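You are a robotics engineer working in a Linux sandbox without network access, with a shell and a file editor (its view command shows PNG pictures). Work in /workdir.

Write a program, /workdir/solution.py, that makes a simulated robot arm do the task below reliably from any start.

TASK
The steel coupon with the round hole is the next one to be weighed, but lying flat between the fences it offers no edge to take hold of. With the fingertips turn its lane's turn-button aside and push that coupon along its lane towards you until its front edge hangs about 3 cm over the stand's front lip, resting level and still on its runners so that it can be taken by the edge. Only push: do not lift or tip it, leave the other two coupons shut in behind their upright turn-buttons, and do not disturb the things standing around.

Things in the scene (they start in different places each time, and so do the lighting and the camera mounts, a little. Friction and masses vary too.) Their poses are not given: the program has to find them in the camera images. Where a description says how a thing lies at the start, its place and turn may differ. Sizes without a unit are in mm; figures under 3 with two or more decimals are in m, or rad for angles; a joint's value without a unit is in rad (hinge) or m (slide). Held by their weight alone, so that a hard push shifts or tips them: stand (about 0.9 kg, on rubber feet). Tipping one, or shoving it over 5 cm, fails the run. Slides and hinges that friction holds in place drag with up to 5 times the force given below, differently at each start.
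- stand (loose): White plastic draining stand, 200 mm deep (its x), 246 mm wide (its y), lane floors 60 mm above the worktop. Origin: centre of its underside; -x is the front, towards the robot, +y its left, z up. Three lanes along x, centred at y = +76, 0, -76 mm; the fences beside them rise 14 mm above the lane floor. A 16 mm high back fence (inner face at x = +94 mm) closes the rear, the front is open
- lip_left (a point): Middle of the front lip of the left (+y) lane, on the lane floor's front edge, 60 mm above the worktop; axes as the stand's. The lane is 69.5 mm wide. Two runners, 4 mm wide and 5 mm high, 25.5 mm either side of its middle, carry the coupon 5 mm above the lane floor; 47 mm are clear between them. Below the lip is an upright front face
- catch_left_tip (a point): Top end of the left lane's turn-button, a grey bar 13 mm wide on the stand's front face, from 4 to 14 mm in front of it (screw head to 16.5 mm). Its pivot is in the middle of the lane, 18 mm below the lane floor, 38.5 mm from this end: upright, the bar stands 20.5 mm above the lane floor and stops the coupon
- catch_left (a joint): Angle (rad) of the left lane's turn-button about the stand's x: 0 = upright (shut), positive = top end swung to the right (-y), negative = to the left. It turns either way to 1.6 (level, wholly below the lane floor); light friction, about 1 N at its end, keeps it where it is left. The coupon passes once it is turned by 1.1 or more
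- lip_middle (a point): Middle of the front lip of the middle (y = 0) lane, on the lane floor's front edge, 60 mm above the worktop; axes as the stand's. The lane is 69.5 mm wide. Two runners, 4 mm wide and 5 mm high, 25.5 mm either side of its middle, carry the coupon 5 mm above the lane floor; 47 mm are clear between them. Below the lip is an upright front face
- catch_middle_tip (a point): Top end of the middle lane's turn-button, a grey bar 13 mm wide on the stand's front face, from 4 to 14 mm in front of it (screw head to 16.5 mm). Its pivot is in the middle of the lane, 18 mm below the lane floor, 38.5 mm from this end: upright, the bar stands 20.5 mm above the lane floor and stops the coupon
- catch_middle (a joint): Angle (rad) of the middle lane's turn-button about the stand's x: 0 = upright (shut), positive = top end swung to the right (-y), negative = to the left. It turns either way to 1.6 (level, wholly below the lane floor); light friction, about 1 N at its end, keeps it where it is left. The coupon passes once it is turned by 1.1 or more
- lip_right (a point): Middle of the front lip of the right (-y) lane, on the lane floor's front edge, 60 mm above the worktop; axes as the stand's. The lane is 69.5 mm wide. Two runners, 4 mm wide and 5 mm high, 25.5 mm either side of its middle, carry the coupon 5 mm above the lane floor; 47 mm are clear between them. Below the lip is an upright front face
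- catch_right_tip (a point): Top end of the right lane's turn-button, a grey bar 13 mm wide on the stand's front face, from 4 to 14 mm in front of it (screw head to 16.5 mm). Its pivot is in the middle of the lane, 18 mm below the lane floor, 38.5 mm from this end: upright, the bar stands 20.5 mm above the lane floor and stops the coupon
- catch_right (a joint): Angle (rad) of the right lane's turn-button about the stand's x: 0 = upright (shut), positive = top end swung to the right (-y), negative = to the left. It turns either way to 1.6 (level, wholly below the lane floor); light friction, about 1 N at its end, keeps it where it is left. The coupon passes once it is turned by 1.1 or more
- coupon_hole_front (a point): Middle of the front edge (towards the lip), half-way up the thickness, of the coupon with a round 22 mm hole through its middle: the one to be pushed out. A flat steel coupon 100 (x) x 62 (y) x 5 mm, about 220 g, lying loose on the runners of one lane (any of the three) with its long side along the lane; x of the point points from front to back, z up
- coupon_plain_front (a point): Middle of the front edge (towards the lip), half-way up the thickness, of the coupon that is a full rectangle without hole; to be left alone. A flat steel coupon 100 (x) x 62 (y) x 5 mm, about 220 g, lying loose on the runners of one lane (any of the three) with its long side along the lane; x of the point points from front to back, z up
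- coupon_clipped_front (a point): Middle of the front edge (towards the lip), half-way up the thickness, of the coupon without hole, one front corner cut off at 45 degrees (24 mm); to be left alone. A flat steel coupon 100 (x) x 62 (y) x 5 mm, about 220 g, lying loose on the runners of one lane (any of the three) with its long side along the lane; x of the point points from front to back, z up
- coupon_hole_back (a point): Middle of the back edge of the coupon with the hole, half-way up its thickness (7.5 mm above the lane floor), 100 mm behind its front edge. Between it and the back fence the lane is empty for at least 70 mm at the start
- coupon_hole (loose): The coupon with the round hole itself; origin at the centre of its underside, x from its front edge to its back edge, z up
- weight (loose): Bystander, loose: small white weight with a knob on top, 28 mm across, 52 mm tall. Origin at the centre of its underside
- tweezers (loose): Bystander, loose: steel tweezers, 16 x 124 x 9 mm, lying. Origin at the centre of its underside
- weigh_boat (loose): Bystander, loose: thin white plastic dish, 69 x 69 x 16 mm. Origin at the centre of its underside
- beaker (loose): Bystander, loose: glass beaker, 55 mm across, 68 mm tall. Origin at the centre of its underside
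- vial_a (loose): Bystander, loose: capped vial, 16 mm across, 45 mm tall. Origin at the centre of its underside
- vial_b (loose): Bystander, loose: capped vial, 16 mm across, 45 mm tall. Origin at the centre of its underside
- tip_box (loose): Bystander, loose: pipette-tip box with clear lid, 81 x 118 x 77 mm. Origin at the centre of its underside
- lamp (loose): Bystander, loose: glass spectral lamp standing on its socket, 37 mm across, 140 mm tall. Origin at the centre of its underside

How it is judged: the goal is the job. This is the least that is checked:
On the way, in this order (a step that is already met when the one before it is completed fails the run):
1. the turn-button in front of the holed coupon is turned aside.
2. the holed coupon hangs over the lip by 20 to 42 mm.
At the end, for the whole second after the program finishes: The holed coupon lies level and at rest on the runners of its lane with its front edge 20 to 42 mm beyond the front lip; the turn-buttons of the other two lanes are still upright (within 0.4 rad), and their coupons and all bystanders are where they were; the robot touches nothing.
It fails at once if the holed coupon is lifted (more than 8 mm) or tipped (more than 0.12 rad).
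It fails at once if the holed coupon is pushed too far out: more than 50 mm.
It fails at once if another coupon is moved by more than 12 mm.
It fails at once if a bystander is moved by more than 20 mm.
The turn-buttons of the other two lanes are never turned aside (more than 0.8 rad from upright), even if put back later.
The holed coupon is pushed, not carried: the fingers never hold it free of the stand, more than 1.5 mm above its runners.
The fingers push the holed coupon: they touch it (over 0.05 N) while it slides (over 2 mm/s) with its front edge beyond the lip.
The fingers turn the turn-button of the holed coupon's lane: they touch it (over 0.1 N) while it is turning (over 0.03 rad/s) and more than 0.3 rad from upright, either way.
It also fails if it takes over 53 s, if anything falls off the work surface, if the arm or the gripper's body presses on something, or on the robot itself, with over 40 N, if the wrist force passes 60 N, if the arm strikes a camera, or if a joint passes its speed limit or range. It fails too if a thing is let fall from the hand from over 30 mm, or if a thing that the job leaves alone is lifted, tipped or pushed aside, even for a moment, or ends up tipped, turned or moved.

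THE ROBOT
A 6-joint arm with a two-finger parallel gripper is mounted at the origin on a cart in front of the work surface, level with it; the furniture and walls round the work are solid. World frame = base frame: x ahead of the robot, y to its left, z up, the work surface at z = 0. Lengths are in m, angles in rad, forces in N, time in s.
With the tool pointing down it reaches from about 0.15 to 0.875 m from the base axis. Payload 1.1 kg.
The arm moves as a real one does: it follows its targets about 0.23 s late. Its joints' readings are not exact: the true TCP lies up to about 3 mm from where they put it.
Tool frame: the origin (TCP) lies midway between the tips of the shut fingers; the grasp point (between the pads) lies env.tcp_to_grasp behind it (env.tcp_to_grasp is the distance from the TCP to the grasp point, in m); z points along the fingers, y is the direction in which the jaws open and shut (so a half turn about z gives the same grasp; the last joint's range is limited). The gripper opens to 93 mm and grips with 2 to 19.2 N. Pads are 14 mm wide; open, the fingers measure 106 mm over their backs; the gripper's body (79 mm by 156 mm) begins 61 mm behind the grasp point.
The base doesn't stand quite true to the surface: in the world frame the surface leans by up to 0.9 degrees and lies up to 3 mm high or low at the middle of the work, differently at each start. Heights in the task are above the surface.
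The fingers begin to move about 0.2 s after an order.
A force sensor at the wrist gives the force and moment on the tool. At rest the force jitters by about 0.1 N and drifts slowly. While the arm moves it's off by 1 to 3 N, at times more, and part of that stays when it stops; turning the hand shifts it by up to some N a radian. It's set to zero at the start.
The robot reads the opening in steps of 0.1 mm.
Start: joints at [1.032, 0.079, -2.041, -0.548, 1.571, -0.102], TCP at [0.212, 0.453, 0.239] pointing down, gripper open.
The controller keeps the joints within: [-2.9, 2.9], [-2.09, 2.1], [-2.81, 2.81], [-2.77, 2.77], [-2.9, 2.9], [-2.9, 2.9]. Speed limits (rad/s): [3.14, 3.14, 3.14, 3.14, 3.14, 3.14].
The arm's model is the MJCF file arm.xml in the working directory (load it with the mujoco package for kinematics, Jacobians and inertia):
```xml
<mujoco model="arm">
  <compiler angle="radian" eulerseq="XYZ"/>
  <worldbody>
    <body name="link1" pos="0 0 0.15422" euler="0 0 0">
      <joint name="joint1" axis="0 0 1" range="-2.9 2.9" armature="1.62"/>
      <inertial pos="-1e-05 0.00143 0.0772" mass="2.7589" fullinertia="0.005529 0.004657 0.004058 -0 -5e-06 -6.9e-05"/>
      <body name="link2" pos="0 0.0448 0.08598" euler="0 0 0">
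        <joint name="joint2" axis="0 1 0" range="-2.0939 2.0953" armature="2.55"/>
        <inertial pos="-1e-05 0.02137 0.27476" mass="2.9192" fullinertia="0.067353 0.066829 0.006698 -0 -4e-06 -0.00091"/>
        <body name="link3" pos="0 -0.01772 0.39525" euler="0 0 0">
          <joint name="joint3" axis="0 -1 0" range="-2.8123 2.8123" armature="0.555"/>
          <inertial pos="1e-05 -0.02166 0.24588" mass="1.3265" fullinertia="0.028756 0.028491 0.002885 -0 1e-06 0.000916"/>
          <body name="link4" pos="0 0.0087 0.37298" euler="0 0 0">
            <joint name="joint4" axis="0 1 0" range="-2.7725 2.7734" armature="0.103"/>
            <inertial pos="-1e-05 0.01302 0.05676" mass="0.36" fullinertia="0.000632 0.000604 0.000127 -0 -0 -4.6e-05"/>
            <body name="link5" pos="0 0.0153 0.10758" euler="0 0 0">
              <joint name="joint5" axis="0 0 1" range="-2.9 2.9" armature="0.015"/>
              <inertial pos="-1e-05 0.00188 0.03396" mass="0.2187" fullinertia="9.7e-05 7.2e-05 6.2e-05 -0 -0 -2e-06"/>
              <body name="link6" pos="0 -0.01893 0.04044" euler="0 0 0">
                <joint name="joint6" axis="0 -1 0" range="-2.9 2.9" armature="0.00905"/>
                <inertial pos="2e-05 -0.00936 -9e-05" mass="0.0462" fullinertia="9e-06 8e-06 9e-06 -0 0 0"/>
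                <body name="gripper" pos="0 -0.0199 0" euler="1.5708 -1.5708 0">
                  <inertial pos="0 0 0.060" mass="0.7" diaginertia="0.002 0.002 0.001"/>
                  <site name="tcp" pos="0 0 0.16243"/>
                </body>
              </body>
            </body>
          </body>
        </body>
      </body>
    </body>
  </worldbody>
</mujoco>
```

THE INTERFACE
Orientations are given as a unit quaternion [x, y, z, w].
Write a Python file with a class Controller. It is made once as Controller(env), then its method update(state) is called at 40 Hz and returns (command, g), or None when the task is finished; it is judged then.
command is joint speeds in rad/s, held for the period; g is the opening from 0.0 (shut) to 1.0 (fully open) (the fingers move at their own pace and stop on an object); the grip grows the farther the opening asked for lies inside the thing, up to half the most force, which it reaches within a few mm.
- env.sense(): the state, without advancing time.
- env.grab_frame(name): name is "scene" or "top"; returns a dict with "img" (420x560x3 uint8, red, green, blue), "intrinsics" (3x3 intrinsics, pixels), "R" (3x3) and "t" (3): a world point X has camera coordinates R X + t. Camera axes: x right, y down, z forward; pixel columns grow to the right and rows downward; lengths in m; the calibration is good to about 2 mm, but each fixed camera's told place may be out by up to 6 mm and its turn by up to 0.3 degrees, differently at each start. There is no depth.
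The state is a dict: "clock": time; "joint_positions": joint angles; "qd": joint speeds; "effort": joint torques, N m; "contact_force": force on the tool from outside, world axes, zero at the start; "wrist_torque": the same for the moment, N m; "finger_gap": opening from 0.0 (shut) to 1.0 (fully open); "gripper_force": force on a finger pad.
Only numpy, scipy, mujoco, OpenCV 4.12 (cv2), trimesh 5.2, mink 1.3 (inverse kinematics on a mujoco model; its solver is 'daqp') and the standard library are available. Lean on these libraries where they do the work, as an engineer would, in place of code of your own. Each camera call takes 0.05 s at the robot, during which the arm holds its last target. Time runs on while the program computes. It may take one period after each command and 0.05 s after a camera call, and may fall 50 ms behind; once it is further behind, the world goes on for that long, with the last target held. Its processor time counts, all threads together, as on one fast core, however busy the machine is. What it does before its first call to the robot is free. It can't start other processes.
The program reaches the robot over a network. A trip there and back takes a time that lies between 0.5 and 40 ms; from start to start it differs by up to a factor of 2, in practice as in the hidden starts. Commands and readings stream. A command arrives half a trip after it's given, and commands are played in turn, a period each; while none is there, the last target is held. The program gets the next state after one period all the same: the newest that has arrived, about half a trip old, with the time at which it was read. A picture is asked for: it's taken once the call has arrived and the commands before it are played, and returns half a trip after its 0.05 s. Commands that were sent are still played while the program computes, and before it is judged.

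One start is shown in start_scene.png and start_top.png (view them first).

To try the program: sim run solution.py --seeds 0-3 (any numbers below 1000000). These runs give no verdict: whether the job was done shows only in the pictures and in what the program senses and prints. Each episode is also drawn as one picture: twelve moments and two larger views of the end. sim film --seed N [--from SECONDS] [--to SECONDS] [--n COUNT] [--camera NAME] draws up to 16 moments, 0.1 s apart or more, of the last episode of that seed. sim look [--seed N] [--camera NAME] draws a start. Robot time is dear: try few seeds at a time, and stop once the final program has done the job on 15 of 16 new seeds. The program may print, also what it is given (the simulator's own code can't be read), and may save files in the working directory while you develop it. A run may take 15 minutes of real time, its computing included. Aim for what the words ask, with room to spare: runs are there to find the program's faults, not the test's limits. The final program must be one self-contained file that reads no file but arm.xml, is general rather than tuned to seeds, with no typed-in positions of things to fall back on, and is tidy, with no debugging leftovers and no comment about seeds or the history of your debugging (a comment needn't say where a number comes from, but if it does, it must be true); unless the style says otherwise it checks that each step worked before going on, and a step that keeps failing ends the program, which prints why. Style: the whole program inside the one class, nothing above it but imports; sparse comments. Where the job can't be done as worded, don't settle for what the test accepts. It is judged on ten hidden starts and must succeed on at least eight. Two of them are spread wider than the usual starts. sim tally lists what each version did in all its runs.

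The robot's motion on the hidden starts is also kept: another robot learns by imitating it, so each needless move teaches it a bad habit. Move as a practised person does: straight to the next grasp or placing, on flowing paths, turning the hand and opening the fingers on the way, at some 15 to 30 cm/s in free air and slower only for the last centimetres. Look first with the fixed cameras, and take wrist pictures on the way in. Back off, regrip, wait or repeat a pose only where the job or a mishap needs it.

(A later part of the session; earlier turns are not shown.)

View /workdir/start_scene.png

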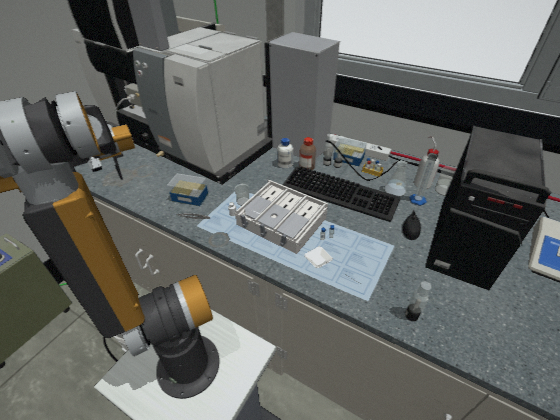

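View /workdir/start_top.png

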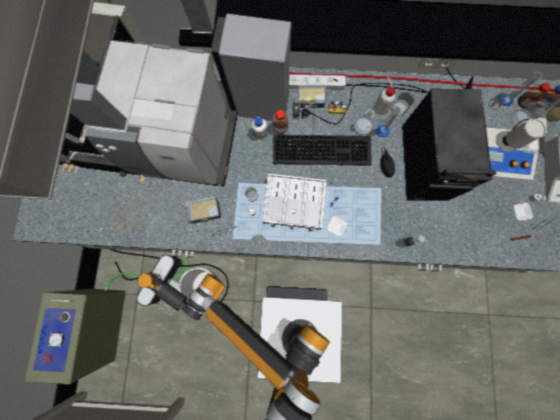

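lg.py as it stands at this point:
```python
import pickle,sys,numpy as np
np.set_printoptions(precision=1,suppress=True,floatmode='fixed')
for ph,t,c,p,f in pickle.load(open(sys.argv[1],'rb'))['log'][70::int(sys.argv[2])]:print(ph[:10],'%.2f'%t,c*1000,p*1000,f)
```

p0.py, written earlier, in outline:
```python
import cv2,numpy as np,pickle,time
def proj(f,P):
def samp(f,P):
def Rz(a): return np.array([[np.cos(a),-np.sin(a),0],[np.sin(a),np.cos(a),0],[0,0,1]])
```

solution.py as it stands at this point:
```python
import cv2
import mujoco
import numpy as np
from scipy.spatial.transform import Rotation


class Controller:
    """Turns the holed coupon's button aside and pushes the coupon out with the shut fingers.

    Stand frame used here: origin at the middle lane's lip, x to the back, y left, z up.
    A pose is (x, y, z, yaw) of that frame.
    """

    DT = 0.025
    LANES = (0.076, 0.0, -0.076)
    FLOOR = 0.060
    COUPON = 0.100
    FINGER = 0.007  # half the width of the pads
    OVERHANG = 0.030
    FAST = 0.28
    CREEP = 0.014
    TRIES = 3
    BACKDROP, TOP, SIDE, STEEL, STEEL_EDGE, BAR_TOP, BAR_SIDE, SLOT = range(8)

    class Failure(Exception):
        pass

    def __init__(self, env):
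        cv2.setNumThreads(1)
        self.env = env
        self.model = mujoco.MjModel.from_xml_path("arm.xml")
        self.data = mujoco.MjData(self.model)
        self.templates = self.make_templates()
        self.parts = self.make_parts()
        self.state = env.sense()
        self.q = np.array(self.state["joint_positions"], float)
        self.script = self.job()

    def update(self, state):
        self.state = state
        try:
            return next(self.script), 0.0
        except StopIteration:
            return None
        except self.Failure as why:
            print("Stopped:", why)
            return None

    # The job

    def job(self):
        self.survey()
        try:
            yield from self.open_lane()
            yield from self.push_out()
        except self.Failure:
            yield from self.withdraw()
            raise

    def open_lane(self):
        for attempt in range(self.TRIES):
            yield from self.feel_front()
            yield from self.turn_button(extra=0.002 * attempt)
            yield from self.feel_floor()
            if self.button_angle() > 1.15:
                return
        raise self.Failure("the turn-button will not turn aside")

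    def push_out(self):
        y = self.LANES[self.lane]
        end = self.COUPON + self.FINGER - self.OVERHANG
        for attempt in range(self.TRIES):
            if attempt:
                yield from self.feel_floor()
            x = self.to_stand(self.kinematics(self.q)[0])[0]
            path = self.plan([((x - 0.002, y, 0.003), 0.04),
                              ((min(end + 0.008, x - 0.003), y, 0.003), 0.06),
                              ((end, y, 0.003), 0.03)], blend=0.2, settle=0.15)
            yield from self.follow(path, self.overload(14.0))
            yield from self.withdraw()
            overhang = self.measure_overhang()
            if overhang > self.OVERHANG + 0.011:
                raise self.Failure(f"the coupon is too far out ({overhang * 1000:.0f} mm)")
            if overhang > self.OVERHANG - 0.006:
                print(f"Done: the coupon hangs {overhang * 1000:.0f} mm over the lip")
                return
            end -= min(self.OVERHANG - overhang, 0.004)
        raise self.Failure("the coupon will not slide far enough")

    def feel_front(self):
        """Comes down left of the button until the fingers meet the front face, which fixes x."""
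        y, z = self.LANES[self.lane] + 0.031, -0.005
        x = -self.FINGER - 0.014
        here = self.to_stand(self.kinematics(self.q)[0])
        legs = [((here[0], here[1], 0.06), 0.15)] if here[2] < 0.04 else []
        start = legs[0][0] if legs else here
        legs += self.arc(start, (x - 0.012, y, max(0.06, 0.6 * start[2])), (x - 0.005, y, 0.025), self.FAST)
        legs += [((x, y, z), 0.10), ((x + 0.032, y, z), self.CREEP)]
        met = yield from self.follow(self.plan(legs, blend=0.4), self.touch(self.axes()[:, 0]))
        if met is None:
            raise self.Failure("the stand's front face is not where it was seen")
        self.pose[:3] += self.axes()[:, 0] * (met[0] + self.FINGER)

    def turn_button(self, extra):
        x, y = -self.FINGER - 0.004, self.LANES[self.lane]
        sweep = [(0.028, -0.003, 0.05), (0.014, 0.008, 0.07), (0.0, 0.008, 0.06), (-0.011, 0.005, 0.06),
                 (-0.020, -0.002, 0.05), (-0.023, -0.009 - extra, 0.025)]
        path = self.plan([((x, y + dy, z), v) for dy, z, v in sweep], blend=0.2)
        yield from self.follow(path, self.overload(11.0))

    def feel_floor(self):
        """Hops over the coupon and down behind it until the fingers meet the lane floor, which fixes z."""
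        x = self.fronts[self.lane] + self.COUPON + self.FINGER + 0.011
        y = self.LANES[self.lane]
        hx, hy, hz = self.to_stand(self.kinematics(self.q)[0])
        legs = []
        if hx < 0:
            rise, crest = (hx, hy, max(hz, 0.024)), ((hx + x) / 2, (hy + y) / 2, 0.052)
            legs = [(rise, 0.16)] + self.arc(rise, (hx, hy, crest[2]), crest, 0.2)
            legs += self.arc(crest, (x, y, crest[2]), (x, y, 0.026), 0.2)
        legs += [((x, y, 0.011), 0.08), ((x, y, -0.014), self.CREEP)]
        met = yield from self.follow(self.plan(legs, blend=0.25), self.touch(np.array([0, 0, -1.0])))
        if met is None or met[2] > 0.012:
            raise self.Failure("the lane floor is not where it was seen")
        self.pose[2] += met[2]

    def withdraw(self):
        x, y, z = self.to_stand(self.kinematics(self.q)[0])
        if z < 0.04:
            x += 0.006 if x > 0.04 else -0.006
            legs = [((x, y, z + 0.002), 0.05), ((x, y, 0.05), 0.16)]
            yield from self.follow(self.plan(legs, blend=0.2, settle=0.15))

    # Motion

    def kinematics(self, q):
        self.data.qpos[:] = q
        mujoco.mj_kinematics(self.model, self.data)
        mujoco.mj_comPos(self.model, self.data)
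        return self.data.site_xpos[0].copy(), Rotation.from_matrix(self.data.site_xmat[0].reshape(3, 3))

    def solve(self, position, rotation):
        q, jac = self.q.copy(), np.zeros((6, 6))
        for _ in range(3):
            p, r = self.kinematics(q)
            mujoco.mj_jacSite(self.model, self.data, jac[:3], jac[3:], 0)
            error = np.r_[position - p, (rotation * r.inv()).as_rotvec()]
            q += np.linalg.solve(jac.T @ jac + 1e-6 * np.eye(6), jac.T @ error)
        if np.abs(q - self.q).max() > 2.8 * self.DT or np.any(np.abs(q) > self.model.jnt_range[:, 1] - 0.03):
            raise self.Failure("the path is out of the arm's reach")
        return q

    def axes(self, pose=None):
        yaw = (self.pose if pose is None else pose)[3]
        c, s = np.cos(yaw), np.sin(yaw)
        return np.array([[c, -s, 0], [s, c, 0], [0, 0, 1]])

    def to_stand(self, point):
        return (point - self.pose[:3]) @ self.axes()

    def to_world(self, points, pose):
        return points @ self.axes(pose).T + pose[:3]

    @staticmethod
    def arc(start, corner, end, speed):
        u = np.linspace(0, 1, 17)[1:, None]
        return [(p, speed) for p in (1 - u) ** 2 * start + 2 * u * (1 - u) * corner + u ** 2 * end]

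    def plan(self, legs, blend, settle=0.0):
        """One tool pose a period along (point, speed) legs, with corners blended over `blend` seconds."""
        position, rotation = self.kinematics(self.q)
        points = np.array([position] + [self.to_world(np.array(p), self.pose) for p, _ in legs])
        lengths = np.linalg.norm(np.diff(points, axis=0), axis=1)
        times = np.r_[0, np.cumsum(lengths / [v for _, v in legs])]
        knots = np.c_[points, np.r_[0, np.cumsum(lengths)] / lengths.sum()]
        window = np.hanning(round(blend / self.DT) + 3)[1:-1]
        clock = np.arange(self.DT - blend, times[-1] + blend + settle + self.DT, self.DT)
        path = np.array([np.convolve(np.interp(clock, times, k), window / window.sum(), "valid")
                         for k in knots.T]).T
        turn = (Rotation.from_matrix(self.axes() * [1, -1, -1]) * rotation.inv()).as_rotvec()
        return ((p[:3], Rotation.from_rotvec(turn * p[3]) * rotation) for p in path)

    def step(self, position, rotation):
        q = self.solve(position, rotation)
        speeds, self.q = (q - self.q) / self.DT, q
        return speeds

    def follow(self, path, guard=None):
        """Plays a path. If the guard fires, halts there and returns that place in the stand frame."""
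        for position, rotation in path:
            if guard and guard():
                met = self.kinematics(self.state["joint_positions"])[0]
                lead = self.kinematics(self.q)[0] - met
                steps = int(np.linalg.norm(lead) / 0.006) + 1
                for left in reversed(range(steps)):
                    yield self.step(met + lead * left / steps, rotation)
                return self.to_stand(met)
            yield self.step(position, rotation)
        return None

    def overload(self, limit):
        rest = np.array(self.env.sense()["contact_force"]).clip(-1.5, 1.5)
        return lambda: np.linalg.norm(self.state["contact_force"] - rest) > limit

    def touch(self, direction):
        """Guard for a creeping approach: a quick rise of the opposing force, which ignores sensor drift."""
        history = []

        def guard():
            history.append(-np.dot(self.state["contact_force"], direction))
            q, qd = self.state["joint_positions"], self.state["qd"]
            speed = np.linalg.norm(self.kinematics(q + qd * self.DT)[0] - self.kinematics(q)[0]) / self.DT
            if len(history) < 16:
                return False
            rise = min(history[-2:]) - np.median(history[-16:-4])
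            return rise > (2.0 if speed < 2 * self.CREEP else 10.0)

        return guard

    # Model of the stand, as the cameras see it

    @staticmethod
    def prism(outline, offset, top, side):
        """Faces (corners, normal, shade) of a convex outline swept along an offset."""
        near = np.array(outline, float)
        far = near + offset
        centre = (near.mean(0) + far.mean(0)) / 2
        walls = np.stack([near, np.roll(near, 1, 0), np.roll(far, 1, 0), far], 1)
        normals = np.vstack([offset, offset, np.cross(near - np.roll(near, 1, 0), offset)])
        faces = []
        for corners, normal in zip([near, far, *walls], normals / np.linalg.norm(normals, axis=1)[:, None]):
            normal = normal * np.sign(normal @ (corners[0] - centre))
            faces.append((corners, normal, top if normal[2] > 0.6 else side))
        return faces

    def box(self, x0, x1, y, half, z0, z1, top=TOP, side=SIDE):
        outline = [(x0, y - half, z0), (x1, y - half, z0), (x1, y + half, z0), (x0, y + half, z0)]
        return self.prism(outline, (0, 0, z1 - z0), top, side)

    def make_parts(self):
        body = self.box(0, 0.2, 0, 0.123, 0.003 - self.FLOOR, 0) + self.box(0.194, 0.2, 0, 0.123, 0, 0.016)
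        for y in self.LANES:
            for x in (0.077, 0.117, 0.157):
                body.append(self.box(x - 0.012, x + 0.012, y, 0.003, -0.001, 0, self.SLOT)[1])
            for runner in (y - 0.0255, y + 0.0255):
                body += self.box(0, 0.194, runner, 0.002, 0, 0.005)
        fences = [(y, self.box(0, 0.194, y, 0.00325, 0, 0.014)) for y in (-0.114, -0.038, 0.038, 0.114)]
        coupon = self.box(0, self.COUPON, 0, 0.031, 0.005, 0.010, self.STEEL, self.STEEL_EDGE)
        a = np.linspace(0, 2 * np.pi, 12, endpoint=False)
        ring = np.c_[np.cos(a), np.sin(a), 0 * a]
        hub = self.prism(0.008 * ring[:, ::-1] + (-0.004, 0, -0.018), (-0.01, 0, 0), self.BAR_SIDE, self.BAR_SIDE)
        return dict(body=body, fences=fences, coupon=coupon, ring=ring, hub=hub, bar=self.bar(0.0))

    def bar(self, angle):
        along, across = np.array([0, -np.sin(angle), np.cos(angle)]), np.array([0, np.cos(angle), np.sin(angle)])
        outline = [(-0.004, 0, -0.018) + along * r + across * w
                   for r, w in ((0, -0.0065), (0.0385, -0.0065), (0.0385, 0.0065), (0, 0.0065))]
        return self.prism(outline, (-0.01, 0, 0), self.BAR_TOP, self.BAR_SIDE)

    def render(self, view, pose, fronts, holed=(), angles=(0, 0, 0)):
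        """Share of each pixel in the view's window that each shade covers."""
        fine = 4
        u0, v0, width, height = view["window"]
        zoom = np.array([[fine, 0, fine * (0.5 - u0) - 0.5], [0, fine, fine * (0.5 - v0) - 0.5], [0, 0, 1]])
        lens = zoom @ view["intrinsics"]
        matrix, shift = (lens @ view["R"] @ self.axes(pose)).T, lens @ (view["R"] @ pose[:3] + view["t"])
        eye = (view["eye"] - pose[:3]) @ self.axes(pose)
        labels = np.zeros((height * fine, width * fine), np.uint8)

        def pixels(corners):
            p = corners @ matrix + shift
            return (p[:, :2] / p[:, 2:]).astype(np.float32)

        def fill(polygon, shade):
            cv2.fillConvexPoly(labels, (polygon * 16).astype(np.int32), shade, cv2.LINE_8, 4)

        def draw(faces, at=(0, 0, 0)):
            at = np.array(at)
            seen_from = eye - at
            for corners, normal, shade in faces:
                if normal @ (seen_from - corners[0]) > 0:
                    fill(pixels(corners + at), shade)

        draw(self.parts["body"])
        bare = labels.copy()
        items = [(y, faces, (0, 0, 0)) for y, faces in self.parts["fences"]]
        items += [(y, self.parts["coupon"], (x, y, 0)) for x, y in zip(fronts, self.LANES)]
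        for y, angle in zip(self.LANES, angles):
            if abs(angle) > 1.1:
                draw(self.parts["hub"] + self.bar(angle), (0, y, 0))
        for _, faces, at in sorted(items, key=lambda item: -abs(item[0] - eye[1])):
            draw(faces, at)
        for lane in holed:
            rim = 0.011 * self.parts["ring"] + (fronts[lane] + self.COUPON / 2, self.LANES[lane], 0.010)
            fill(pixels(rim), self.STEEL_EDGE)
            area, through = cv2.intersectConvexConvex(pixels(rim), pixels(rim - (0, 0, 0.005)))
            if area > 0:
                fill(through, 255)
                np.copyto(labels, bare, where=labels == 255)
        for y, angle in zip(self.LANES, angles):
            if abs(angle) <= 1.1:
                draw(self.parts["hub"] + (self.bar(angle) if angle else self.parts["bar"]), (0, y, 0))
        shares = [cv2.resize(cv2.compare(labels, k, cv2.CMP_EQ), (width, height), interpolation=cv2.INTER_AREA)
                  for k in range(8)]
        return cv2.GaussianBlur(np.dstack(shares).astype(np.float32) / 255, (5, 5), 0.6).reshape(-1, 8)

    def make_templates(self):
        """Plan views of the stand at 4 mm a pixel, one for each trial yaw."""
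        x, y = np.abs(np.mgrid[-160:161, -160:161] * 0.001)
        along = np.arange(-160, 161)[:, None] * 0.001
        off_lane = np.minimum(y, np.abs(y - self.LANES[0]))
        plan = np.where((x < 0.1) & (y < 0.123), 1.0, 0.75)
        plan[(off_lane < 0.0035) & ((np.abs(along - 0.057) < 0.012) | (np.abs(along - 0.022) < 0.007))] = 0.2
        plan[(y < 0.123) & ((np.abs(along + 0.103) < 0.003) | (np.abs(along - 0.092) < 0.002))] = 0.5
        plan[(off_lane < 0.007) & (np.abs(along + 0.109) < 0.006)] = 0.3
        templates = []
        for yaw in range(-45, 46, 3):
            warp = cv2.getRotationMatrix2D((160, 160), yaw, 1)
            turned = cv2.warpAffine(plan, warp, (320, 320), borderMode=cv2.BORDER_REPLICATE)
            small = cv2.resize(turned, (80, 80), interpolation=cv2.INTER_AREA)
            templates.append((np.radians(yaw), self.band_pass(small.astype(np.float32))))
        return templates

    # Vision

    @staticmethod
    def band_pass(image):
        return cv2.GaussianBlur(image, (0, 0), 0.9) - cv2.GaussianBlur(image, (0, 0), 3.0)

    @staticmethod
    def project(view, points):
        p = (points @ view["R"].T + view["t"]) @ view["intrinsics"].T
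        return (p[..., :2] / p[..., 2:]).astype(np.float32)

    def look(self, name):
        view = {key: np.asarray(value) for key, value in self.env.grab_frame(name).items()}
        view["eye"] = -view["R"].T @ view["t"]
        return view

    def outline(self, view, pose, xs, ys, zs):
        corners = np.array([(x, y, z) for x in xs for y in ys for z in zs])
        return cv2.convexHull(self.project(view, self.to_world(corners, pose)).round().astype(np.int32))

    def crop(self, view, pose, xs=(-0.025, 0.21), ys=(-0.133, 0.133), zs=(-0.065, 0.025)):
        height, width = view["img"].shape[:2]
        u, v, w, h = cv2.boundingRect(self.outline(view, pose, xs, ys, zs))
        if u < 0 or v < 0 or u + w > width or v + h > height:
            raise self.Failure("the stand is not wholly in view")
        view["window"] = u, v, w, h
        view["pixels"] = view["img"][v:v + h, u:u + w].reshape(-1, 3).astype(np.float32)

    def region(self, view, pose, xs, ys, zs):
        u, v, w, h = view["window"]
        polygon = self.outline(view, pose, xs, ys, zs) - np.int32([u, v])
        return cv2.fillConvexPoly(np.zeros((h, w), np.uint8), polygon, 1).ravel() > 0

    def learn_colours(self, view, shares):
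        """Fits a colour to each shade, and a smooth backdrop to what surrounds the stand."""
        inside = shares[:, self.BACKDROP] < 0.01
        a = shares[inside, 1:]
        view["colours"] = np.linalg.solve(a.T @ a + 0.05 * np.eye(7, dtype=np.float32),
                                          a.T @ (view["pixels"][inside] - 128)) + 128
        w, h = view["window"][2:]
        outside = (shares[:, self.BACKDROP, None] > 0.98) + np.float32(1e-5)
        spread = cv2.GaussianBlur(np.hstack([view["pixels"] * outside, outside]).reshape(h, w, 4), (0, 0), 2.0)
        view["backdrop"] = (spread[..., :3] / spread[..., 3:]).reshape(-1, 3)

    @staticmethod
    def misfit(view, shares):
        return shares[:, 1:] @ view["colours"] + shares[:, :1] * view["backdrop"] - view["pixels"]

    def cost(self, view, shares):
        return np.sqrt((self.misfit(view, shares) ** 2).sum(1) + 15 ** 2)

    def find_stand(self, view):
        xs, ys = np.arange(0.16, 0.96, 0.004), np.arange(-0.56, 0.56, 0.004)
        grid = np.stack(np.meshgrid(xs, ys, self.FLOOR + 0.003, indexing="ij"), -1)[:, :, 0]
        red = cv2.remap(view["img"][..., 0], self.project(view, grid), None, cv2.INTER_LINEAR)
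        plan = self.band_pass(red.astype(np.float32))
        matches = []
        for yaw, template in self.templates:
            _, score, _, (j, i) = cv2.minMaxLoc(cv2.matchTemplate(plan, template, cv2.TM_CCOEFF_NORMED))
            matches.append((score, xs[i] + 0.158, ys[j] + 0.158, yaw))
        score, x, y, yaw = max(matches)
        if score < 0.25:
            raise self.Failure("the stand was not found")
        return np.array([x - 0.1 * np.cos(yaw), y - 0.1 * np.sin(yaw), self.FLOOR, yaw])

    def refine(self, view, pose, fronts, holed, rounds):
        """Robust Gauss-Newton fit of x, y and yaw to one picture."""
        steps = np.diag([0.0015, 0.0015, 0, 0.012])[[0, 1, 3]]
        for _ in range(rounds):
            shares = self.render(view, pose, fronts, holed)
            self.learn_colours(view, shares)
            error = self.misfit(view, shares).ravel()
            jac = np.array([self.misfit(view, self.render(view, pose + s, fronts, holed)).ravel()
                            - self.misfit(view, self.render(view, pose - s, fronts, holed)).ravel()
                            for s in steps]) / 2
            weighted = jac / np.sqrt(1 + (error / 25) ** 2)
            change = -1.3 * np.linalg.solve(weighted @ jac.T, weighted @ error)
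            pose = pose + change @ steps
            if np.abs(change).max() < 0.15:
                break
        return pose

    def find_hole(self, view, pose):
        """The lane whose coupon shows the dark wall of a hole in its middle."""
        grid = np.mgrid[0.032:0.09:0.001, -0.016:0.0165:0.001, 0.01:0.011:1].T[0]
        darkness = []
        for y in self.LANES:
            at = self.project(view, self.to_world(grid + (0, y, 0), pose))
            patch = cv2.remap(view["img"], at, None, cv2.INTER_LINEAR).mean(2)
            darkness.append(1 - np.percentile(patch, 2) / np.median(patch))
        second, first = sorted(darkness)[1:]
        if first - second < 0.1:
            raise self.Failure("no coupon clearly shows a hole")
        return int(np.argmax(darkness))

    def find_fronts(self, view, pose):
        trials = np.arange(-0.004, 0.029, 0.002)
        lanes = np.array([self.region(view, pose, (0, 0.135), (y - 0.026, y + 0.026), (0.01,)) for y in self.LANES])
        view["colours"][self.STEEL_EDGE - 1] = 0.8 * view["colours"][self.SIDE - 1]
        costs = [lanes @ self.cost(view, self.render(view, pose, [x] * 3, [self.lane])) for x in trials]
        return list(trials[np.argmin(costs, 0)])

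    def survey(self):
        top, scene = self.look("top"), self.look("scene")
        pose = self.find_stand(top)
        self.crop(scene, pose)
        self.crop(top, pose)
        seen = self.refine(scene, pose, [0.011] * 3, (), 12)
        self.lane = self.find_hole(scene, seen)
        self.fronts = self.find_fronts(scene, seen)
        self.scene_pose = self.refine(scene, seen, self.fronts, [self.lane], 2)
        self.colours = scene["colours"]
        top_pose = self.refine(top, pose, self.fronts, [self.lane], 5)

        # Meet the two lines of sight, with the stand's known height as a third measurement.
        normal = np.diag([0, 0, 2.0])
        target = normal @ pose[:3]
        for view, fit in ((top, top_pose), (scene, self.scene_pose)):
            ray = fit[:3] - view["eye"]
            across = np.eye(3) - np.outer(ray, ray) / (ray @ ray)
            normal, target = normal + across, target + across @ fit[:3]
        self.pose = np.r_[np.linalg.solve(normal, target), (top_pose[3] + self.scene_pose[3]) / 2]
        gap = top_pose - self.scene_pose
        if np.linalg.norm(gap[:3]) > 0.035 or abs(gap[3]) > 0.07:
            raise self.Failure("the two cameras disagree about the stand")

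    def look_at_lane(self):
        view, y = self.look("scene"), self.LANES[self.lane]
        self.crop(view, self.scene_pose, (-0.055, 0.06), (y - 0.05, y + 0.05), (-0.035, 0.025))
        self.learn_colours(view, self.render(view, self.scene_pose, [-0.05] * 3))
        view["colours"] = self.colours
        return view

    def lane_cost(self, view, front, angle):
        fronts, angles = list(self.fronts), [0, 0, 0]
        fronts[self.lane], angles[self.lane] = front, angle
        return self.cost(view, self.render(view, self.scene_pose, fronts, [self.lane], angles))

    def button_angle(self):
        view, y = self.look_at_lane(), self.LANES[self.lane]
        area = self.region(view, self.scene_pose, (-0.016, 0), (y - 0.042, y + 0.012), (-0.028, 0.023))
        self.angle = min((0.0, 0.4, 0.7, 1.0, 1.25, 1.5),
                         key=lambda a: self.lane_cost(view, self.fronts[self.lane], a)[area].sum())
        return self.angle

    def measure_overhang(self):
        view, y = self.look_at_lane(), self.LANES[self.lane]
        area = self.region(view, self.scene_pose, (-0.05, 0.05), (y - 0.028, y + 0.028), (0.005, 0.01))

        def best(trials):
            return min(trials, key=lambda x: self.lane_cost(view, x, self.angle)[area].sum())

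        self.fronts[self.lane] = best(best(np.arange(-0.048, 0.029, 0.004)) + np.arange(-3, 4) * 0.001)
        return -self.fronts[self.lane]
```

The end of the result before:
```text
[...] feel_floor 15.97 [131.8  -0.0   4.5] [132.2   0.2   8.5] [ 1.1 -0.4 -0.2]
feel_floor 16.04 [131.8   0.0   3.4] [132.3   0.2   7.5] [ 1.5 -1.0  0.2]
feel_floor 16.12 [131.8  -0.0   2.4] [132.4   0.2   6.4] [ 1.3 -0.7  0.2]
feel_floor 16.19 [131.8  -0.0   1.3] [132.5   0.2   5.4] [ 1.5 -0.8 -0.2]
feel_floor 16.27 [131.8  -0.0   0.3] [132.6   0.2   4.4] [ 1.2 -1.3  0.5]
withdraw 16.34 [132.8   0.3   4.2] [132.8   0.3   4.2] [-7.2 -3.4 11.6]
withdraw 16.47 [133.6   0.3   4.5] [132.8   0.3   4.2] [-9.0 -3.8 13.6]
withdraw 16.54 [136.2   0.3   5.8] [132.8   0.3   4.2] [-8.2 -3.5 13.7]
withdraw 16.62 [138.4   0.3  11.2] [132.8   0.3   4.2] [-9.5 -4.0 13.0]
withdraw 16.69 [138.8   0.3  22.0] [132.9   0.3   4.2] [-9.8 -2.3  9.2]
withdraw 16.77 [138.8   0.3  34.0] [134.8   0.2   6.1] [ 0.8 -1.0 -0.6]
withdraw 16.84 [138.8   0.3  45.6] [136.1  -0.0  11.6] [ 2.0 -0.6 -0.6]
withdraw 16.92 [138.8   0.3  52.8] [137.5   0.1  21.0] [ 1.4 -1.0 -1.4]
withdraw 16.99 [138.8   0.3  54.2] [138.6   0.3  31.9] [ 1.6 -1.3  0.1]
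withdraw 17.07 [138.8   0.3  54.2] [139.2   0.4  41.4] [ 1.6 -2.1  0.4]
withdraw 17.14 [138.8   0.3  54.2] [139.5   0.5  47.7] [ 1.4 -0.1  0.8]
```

```bash
cd /workdir; python - <<'E'
s=open('solution.py').read()
a=s.index('    def follow');b=s.index('    # Model of the stand')
s=s[:a]+'''    def follow(self, path, guard=None):
        """Plays a path. If the guard fires, eases off and returns that place in the stand frame."""
        for position, rotation in path:
            if guard and guard():
                met = self.kinematics(self.state["joint_positions"])[0]
                target = self.kinematics(self.q)[0]
                lead = np.linalg.norm(target - met)
                eased = met - 0.002 * (target - met) / max(lead, 0.001)
                for point in np.linspace(target, eased, int(lead / 0.006) + 2)[1:]:
                    yield self.step(point, rotation)
                return self.to_stand(met)
            yield self.step(position, rotation)
        return None

    def overload(self, limit):
        """Guard against a jam, armed once the last touch has been let go."""
        armed = self.state["clock"] + 0.35
        return lambda: self.state["clock"] > armed and np.linalg.norm(self.state["contact_force"]) > limit

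    def touch(self, direction):
        """Guard for a creeping approach: a quick rise of the opposing force, which ignores sensor drift."""
        history = []

        def guard():
            history.append(-np.dot(self.state["contact_force"], direction))
            if len(history) < 16:
                return False
            q, qd = self.state["joint_positions"], self.state["qd"]
            speed = np.linalg.norm(self.kinematics(q + qd * self.DT)[0] - self.kinematics(q)[0]) / self.DT
            rise = history[-2:] - np.median(history[-16:-4])
            limit = 2.0 if speed < 2 * self.CREEP else 8.0
            return rise.min() > limit or rise[-1] > 2 * limit

        return guard

'''+s[b:]
s=s.replace('''        turn = (Rot''','''        path[1:] += self.LAG / self.DT * np.diff(path, axis=0)
        turn = (Rot''').replace("    CREEP = 0.014\n","    CREEP = 0.012\n    LAG = 0.09  # the part of the arm's lag that the targets make up for\n")
s=s.replace("settle + self.DT, self.DT)","settle + 2 * self.DT, self.DT)")
open('solution.py','w').write(s)
E
cat solution.py tail.txt > dbg.py; sim run dbg.py --seeds 0-1; python lg.py data/r_450*.pkl 3
```

```text
seed 0: ran (10.89 s, 0.21 s of it while the program computed)
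  peaks (forces smoothed over 0.04 s; joint_speed as a share of its limit): {'wrist_N': 13.98, 'joint_speed': 0.2}
  printed:
    pose [ 0.45   0.035  0.06  -0.203] lane 0 [0.016 0.012 0.004]
    feel_front 3.46 [ -9.7 107.2  -4.9]
    feel_floor 7.13 [134.6  75.8   4.2]
    angle 1.5
    Done: the coupon hangs 31 mm over the lip
    data/r_450_35.pkl
seed 1: ran (12.18 s, 0.25 s of it while the program computed)
  peaks (forces smoothed over 0.04 s; joint_speed as a share of its limit): {'wrist_N': 13.15, 'joint_speed': 0.24}
  printed:
    pose [0.435 0.009 0.06  0.149] lane 2 [0.01  0.014 0.014]
    feel_front 4.47 [ -3.9 -45.1  -4.9]
    feel_floor 8.45 [132.9 -76.3   0.7]
    angle 1.5
    Done: the coupon hangs 29 mm over the lip
    data/r_435_9.pkl
seed 0 drawn, picture: /workdir/pics/film_17_0.png
seed 1 drawn, picture: /workdir/pics/film_17_1.png
2 run
feel_front 2.06 [-22.3  29.6   9.9] [-39.0  43.0  53.7] [ 1.7 -0.7  0.3]
feel_front 2.13 [-22.2  30.6   3.5] [-31.6  36.9  39.6] [ 0.7 -0.8  0.6]
feel_front 2.21 [-21.4  31.0  -1.9] [-27.3  33.3  27.0] [-0.7 -1.5 -0.2]
feel_front 2.28 [-20.4  31.0  -5.8] [-24.8  31.7  17.0] [1.8 0.6 0.3]
feel_front 2.36 [-19.4  31.0  -6.7] [-23.2  31.1   9.1] [ 0.6 -0.7 -0.8]
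feel_front 2.43 [-18.6  31.0  -5.9] [-21.9  30.9   3.1] [ 1.4 -0.5 -1.0]
feel_front 2.51 [-17.7  31.0  -5.1] [-20.8  31.0  -0.9] [ 0.7 -1.5 -1.1]
feel_front 2.58 [-16.8  31.0  -5.0] [-19.7  31.0  -2.9] [ 1.2 -0.8 -0.0]
feel_front 2.66 [-15.9  31.0  -5.0] [-18.6  31.2  -3.6] [ 1.3 -0.7 -0.1]
feel_front 2.73 [-15.0  31.0  -5.0] [-17.6  31.2  -3.9] [ 1.3 -0.5 -0.8]
feel_front 2.81 [-14.1  31.0  -5.0] [-16.5  31.3  -4.0] [ 1.1 -0.8 -0.3]
feel_front 2.88 [-13.2  31.0  -5.0] [-15.5  31.3  -4.1] [ 1.2 -1.3 -0.0]
feel_front 2.96 [-12.3  31.0  -5.0] [-14.8  31.2  -4.3] [ 1.1 -0.7  0.2]
feel_front 3.03 [-11.4  31.0  -5.0] [-13.9  31.2  -4.5] [ 1.4 -1.0  0.2]
feel_front 3.11 [-10.5  31.0  -5.0] [-13.1  31.2  -4.6] [ 1.6 -0.1 -0.3]
feel_front 3.18 [-9.6 31.0 -5.0] [-12.2  31.1  -4.6] [ 1.2 -1.1 -0.5]
feel_front 3.26 [-8.7 31.0 -5.0] [-11.3  31.1  -4.7] [ 1.4 -0.7  0.0]
feel_front 3.33 [-7.8 31.0 -5.0] [-10.5  31.1  -4.7] [ 1.2 -1.0 -0.3]
feel_front 3.41 [-6.9 31.0 -5.0] [-9.7 31.1 -4.8] [-2.1 -1.2  2.1]
turn_butto 3.48 [-11.9  30.9  -4.5] [-9.6 31.2 -4.9] [-7.4 -2.1  8.1]
turn_butto 3.56 [-13.5  27.8  -2.8] [-9.6 31.2 -4.9] [-7.0 -2.2  8.2]
turn_butto 3.63 [-14.3  22.8   0.8] [-9.8 31.0 -5.0] [ 0.6 -0.9 -1.0]
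turn_butto 3.71 [-13.7  18.1   4.7] [-11.0  29.6  -4.4] [ 1.1 -1.1 -0.5]
turn_butto 3.78 [-13.7  13.9   8.0] [-12.1  26.7  -2.2] [ 1.3 -1.1  0.3]
turn_butto 3.86 [-13.7   9.6   9.6] [-12.7  23.0   0.9] [ 1.3 -0.7 -0.3]
turn_butto 3.93 [-13.7   5.0   8.5] [-12.8  19.0   4.3] [ 0.3 -0.3 -0.9]
turn_butto 4.01 [-13.7   0.4   8.0] [-12.7  14.9   6.9] [ 0.9  0.0 -0.0]
turn_butto 4.08 [-13.7  -4.0   7.5] [-12.9  11.0   8.1] [ 3.0  1.6 -1.5]
turn_butto 4.16 [-13.7  -8.3   6.0] [-12.8   7.0   8.5] [ 2.4  1.8 -0.2]
turn_butto 4.23 [-13.7 -12.5   4.5] [-12.8   2.6   8.4] [ 3.0  2.4 -0.2]
turn_butto 4.31 [-13.7 -15.6   2.3] [-13.0  -1.9   7.5] [ 2.7  3.5 -1.2]
turn_butto 4.38 [-13.7 -18.1  -0.4] [-13.2  -6.4   6.5] [ 0.2  3.4 -0.3]
turn_butto 4.46 [-13.7 -20.8  -2.7] [-13.2 -10.4   5.4] [1.6 3.2 0.1]
turn_butto 4.53 [-13.7 -22.0  -4.5] [-13.1 -13.8   3.5] [1.3 3.2 0.7]
turn_butto 4.61 [-13.7 -21.9  -6.1] [-13.0 -16.9   1.1] [1.2 2.4 1.4]
turn_butto 4.68 [-13.7 -22.5  -7.7] [-13.1 -19.2  -1.2] [1.1 0.6 1.9]
turn_butto 4.76 [-13.7 -23.2  -9.4] [-13.1 -20.6  -3.2] [1.3 1.1 1.7]
turn_butto 4.83 [-13.7 -23.3  -9.8] [-13.1 -21.5  -5.1] [1.5 1.3 1.5]
turn_butto 4.91 [-13.7 -23.1  -9.1] [-13.2 -22.2  -6.8] [2.0 1.2 1.8]
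feel_floor 4.98 [-13.7 -23.0  -9.0] [-13.1 -22.7  -7.9] [0.6 1.6 4.6]
feel_floor 5.06 [-13.7 -23.0  -3.4] [-13.0 -22.7  -8.0] [-1.6  1.0  7.3]
feel_floor 5.13 [-13.7 -23.0  10.4] [-13.1 -22.7  -8.0] [-1.2  1.1  6.5]
feel_floor 5.21 [-13.5 -23.0  25.4] [-14.5 -23.8  -7.2] [ 1.4 -1.9 -1.3]
feel_floor 5.28 [ -9.9 -22.4  38.4] [-15.6 -24.4  -1.5] [ 1.9 -1.5 -1.2]
feel_floor 5.36 [  2.0 -20.5  48.3] [-15.6 -24.5   8.4] [ 0.8 -0.8 -0.0]
feel_floor 5.43 [ 18.9 -17.8  51.9] [-13.0 -23.9  20.3] [ 0.5 -1.2 -0.4]
feel_floor 5.51 [ 34.9 -15.3  52.5] [ -6.2 -22.7  31.5] [ 0.1 -2.3  0.8]
feel_floor 5.58 [ 50.0 -12.9  52.7] [  4.4 -20.9  39.9] [ 0.1 -1.1  0.7]
feel_floor 5.66 [ 64.9 -10.5  52.5] [ 17.5 -18.8  45.9] [ 1.3 -0.4  0.8]
feel_floor 5.73 [79.7 -8.2 51.8] [ 31.4 -16.6  49.1] [ 2.4 -1.5  1.8]
feel_floor 5.81 [94.5 -5.8 50.4] [ 45.7 -14.4  50.5] [ 1.9 -1.2  0.7]
feel_floor 5.88 [109.1  -3.5  47.7] [ 60.2 -12.1  50.9] [ 1.5 -2.3  1.6]
feel_floor 5.96 [123.0  -1.3  42.6] [74.9 -9.8 50.5] [ 2.1 -0.5  0.9]
feel_floor 6.03 [133.6   0.4  32.7] [89.6 -7.5 49.2] [ 1.5 -0.9  0.6]
feel_floor 6.11 [136.1   0.7  20.5] [103.9  -5.2  46.2] [ 1.5 -0.4  0.7]
feel_floor 6.18 [133.0   0.3  13.4] [116.3  -3.3  40.4] [ 1.3 -1.2  1.8]
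feel_floor 6.26 [131.4   0.0   9.7] [124.0  -2.2  31.6] [ 0.5 -2.0  0.5]
feel_floor 6.33 [131.3   0.0   7.8] [127.4  -1.8  22.9] [ 0.5 -1.7  0.7]
feel_floor 6.41 [131.3   0.0   8.3] [128.8  -1.4  16.6] [ 1.0 -1.0 -0.4]
feel_floor 6.48 [131.3  -0.0   8.0] [129.8  -1.0  12.7] [ 0.6 -1.3 -0.2]
feel_floor 6.56 [131.3  -0.0   7.1] [130.5  -0.8  10.8] [ 0.5 -1.8 -0.3]
feel_floor 6.63 [131.3   0.0   6.2] [131.1  -0.5   9.9] [ 0.9 -0.8  0.0]
feel_floor 6.71 [131.3   0.0   5.3] [131.4  -0.4   9.0] [ 1.5 -0.5  0.2]
feel_floor 6.78 [131.3  -0.0   4.4] [131.6  -0.4   8.1] [ 0.8 -1.0 -0.1]
feel_floor 6.86 [131.3  -0.0   3.5] [131.6  -0.3   7.1] [ 1.1 -0.8  0.2]
feel_floor 6.93 [131.3   0.0   2.6] [131.7  -0.3   6.1] [ 1.0 -0.6  0.4]
feel_floor 7.01 [131.3  -0.0   1.7] [131.7  -0.3   5.1] [ 0.9 -1.0  0.1]
feel_floor 7.08 [131.3   0.0   0.8] [131.9  -0.2   4.3] [-1.3 -1.6  4.1]
push_out 7.22 [131.9  -0.2   6.4] [132.0  -0.2   4.2] [-8.1 -3.4 11.0]
push_out 7.29 [128.6   0.0   7.4] [131.9  -0.2   4.3] [-4.7 -2.4  7.0]
push_out 7.37 [122.9   0.1   7.6] [131.8  -0.2   4.5] [ 0.9 -0.8 -0.1]
push_out 7.44 [117.8   0.0   7.3] [131.1  -0.3   5.4] [ 1.1 -0.4 -0.3]
push_out 7.52 [113.3  -0.0   7.2] [127.8  -0.4   6.0] [ 1.6 -0.7 -0.1]
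push_out 7.59 [108.8  -0.0   7.2] [123.6  -0.3   6.6] [ 1.4 -0.8 -0.5]
push_out 7.67 [104.3  -0.0   7.2] [119.2  -0.1   7.1] [ 1.5 -0.5 -1.2]
push_out 7.74 [99.8 -0.0  7.2] [114.7  -0.0   7.2] [ 1.3 -0.4 -0.5]
push_out 7.82 [95.3 -0.0  7.2] [110.1   0.0   7.3] [ 1.9 -0.3 -0.7]
push_out 7.89 [90.8  0.0  7.2] [105.6   0.1   7.4] [ 2.1 -0.1  0.0]
push_out 7.97 [86.3 -0.0  7.2] [101.1   0.1   7.5] [ 1.5 -0.9 -0.3]
push_out 8.04 [81.8 -0.0  7.2] [96.6  0.1  7.5] [ 1.6 -0.6 -0.8]
push_out 8.12 [78.7  0.0  7.2] [92.1  0.1  7.5] [ 1.3 -0.7 -0.2]
push_out 8.19 [77.3 -0.0  7.2] [87.7  0.1  7.5] [ 1.4 -0.3 -0.2]
push_out 8.27 [75.3 -0.0  7.2] [83.9  0.1  7.5] [ 1.7 -0.9 -0.6]
push_out 8.34 [73.4 -0.0  7.2] [81.0  0.1  7.6] [ 1.4 -1.5  0.5]
push_out 8.42 [73.5  0.0  7.2] [78.6  0.1  7.6] [ 1.3 -1.1 -0.0]
push_out 8.49 [74.3 -0.0  7.2] [76.6  0.1  7.6] [ 1.6 -0.8 -0.0]
push_out 8.57 [74.3  0.0  7.2] [75.4  0.1  7.6] [ 1.9 -0.8 -0.6]
push_out 8.64 [74.3  0.0  7.2] [75.0  0.1  7.6] [ 1.7 -1.2 -0.4]
withdraw 8.72 [74.8  0.0  7.4] [74.9  0.1  7.6] [ 1.8 -0.9 -0.1]
withdraw 8.79 [78.5 -0.0  8.6] [74.8  0.1  7.6] [ 1.9 -0.8 -0.2]
withdraw 8.87 [82.0 -0.0 14.1] [74.8  0.1  7.6] [ 1.6 -0.9 -0.3]
withdraw 8.94 [81.2 -0.0 28.9] [75.5  0.3  8.0] [ 0.5 -1.5 -0.4]
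withdraw 9.02 [80.3 -0.0 43.4] [77.2  0.6 10.5] [ 0.9 -1.2 -0.5]
withdraw 9.09 [80.3 -0.0 55.2] [78.5  0.5 17.7] [ 0.5 -2.2  0.0]
withdraw 9.17 [80.3 -0.0 60.0] [79.6  0.6 28.6] [ 1.8 -1.1 -0.7]
withdraw 9.24 [80.3 -0.0 55.9] [80.3  0.8 40.2] [ 1.3 -0.6 -0.6]
withdraw 9.32 [80.3  0.0 54.2] [80.9  1.0 49.2] [ 1.3 -0.9  0.1]
withdraw 9.39 [80.3 -0.0 54.2] [80.9  0.9 53.1] [ 0.7 -1.0  0.4]
withdraw 9.47 [80.3 -0.0 54.2] [80.4  0.5 53.6] [ 1.2 -1.3 -0.2]
```

View /workdir/pics/film_17_0.png

```bash
cd /workdir; cat > ev.py <<'E'
import pickle,sys,numpy as np,cv2
from p0 import proj,Rz
np.set_printoptions(precision=1,suppress=True,floatmode='fixed')
O=[]
for n in sys.argv[1:]:
    d=pickle.load(open(n,'rb'));V=d['views'];sp=d['sp'];r=[]
    for v in (V[1],V[2],V[-2],V[-1]):
        u,w=proj(v,sp[:3]+Rz(sp[3])@[.04,0,0]).astype(int)
        r.append(cv2.resize(v['img'][w-33:w+33,u-60:u+60,::-1],None,fx=4,fy=4,interpolation=cv2.INTER_CUBIC))
    O.append(np.hstack(r))
    L=d['log'];s=n
    for ph in('turn_button','push_out'):
        F=np.array([l[4] for l in L if l[0]==ph])[14:]
        if len(F):s+=f' {ph} maxF {abs(F).max(0)}'
    print(s)
cv2.imwrite('z.png',np.vstack(O))
E
python ev.py data/r_*.pkl
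```

View /workdir/z.png

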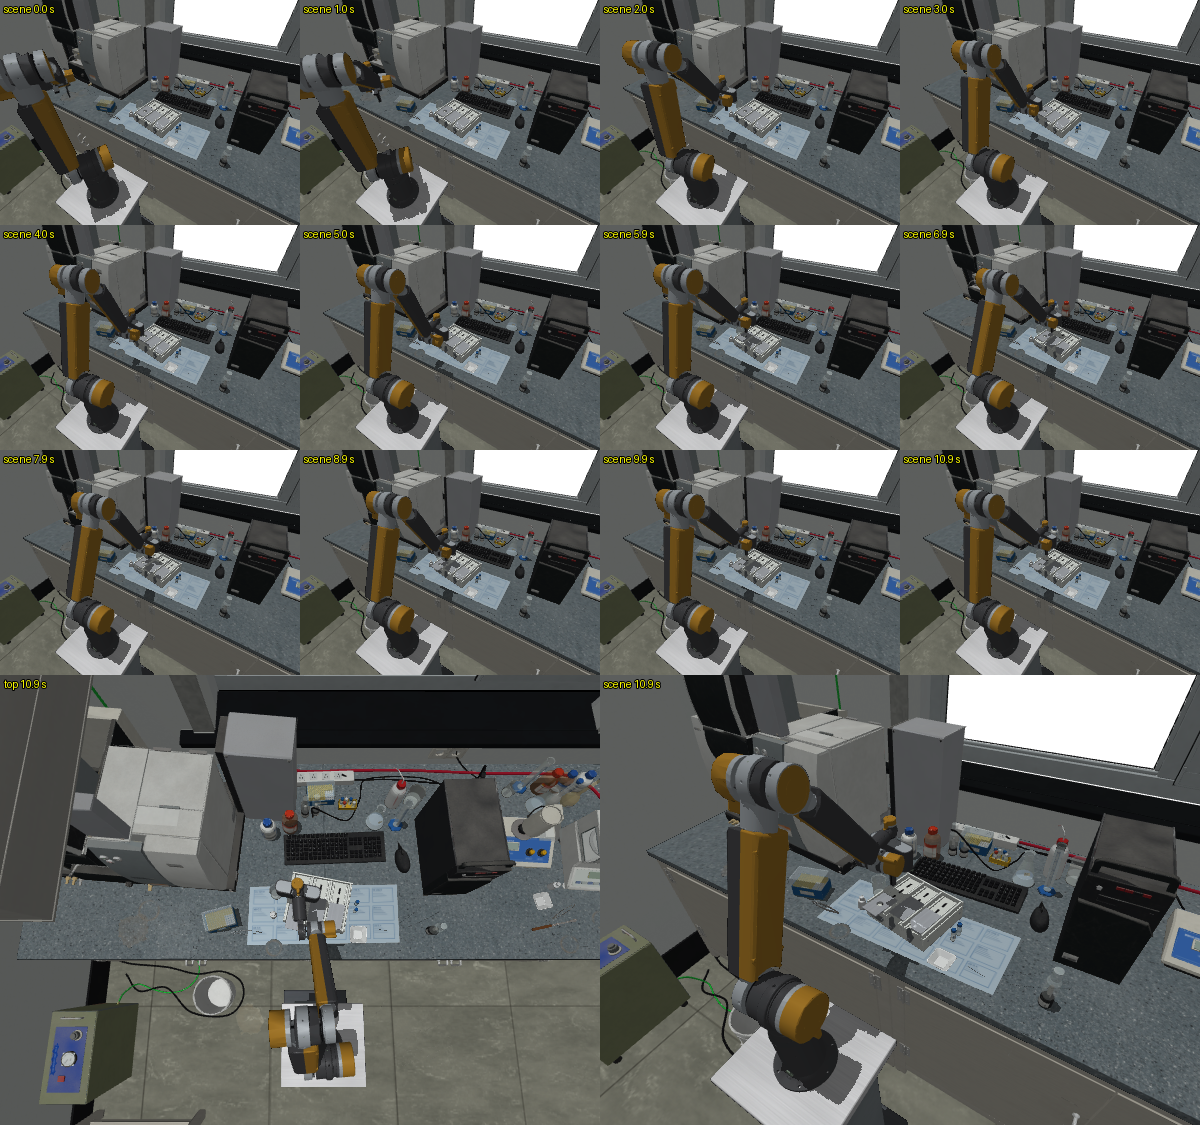

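```text
data/r_435_9.pkl turn_button maxF [3.8 5.2 5.2] push_out maxF [1.3 1.0 2.0]
data/r_450_35.pkl turn_button maxF [3.5 3.5 2.9] push_out maxF [3.2 1.9 1.2]
```

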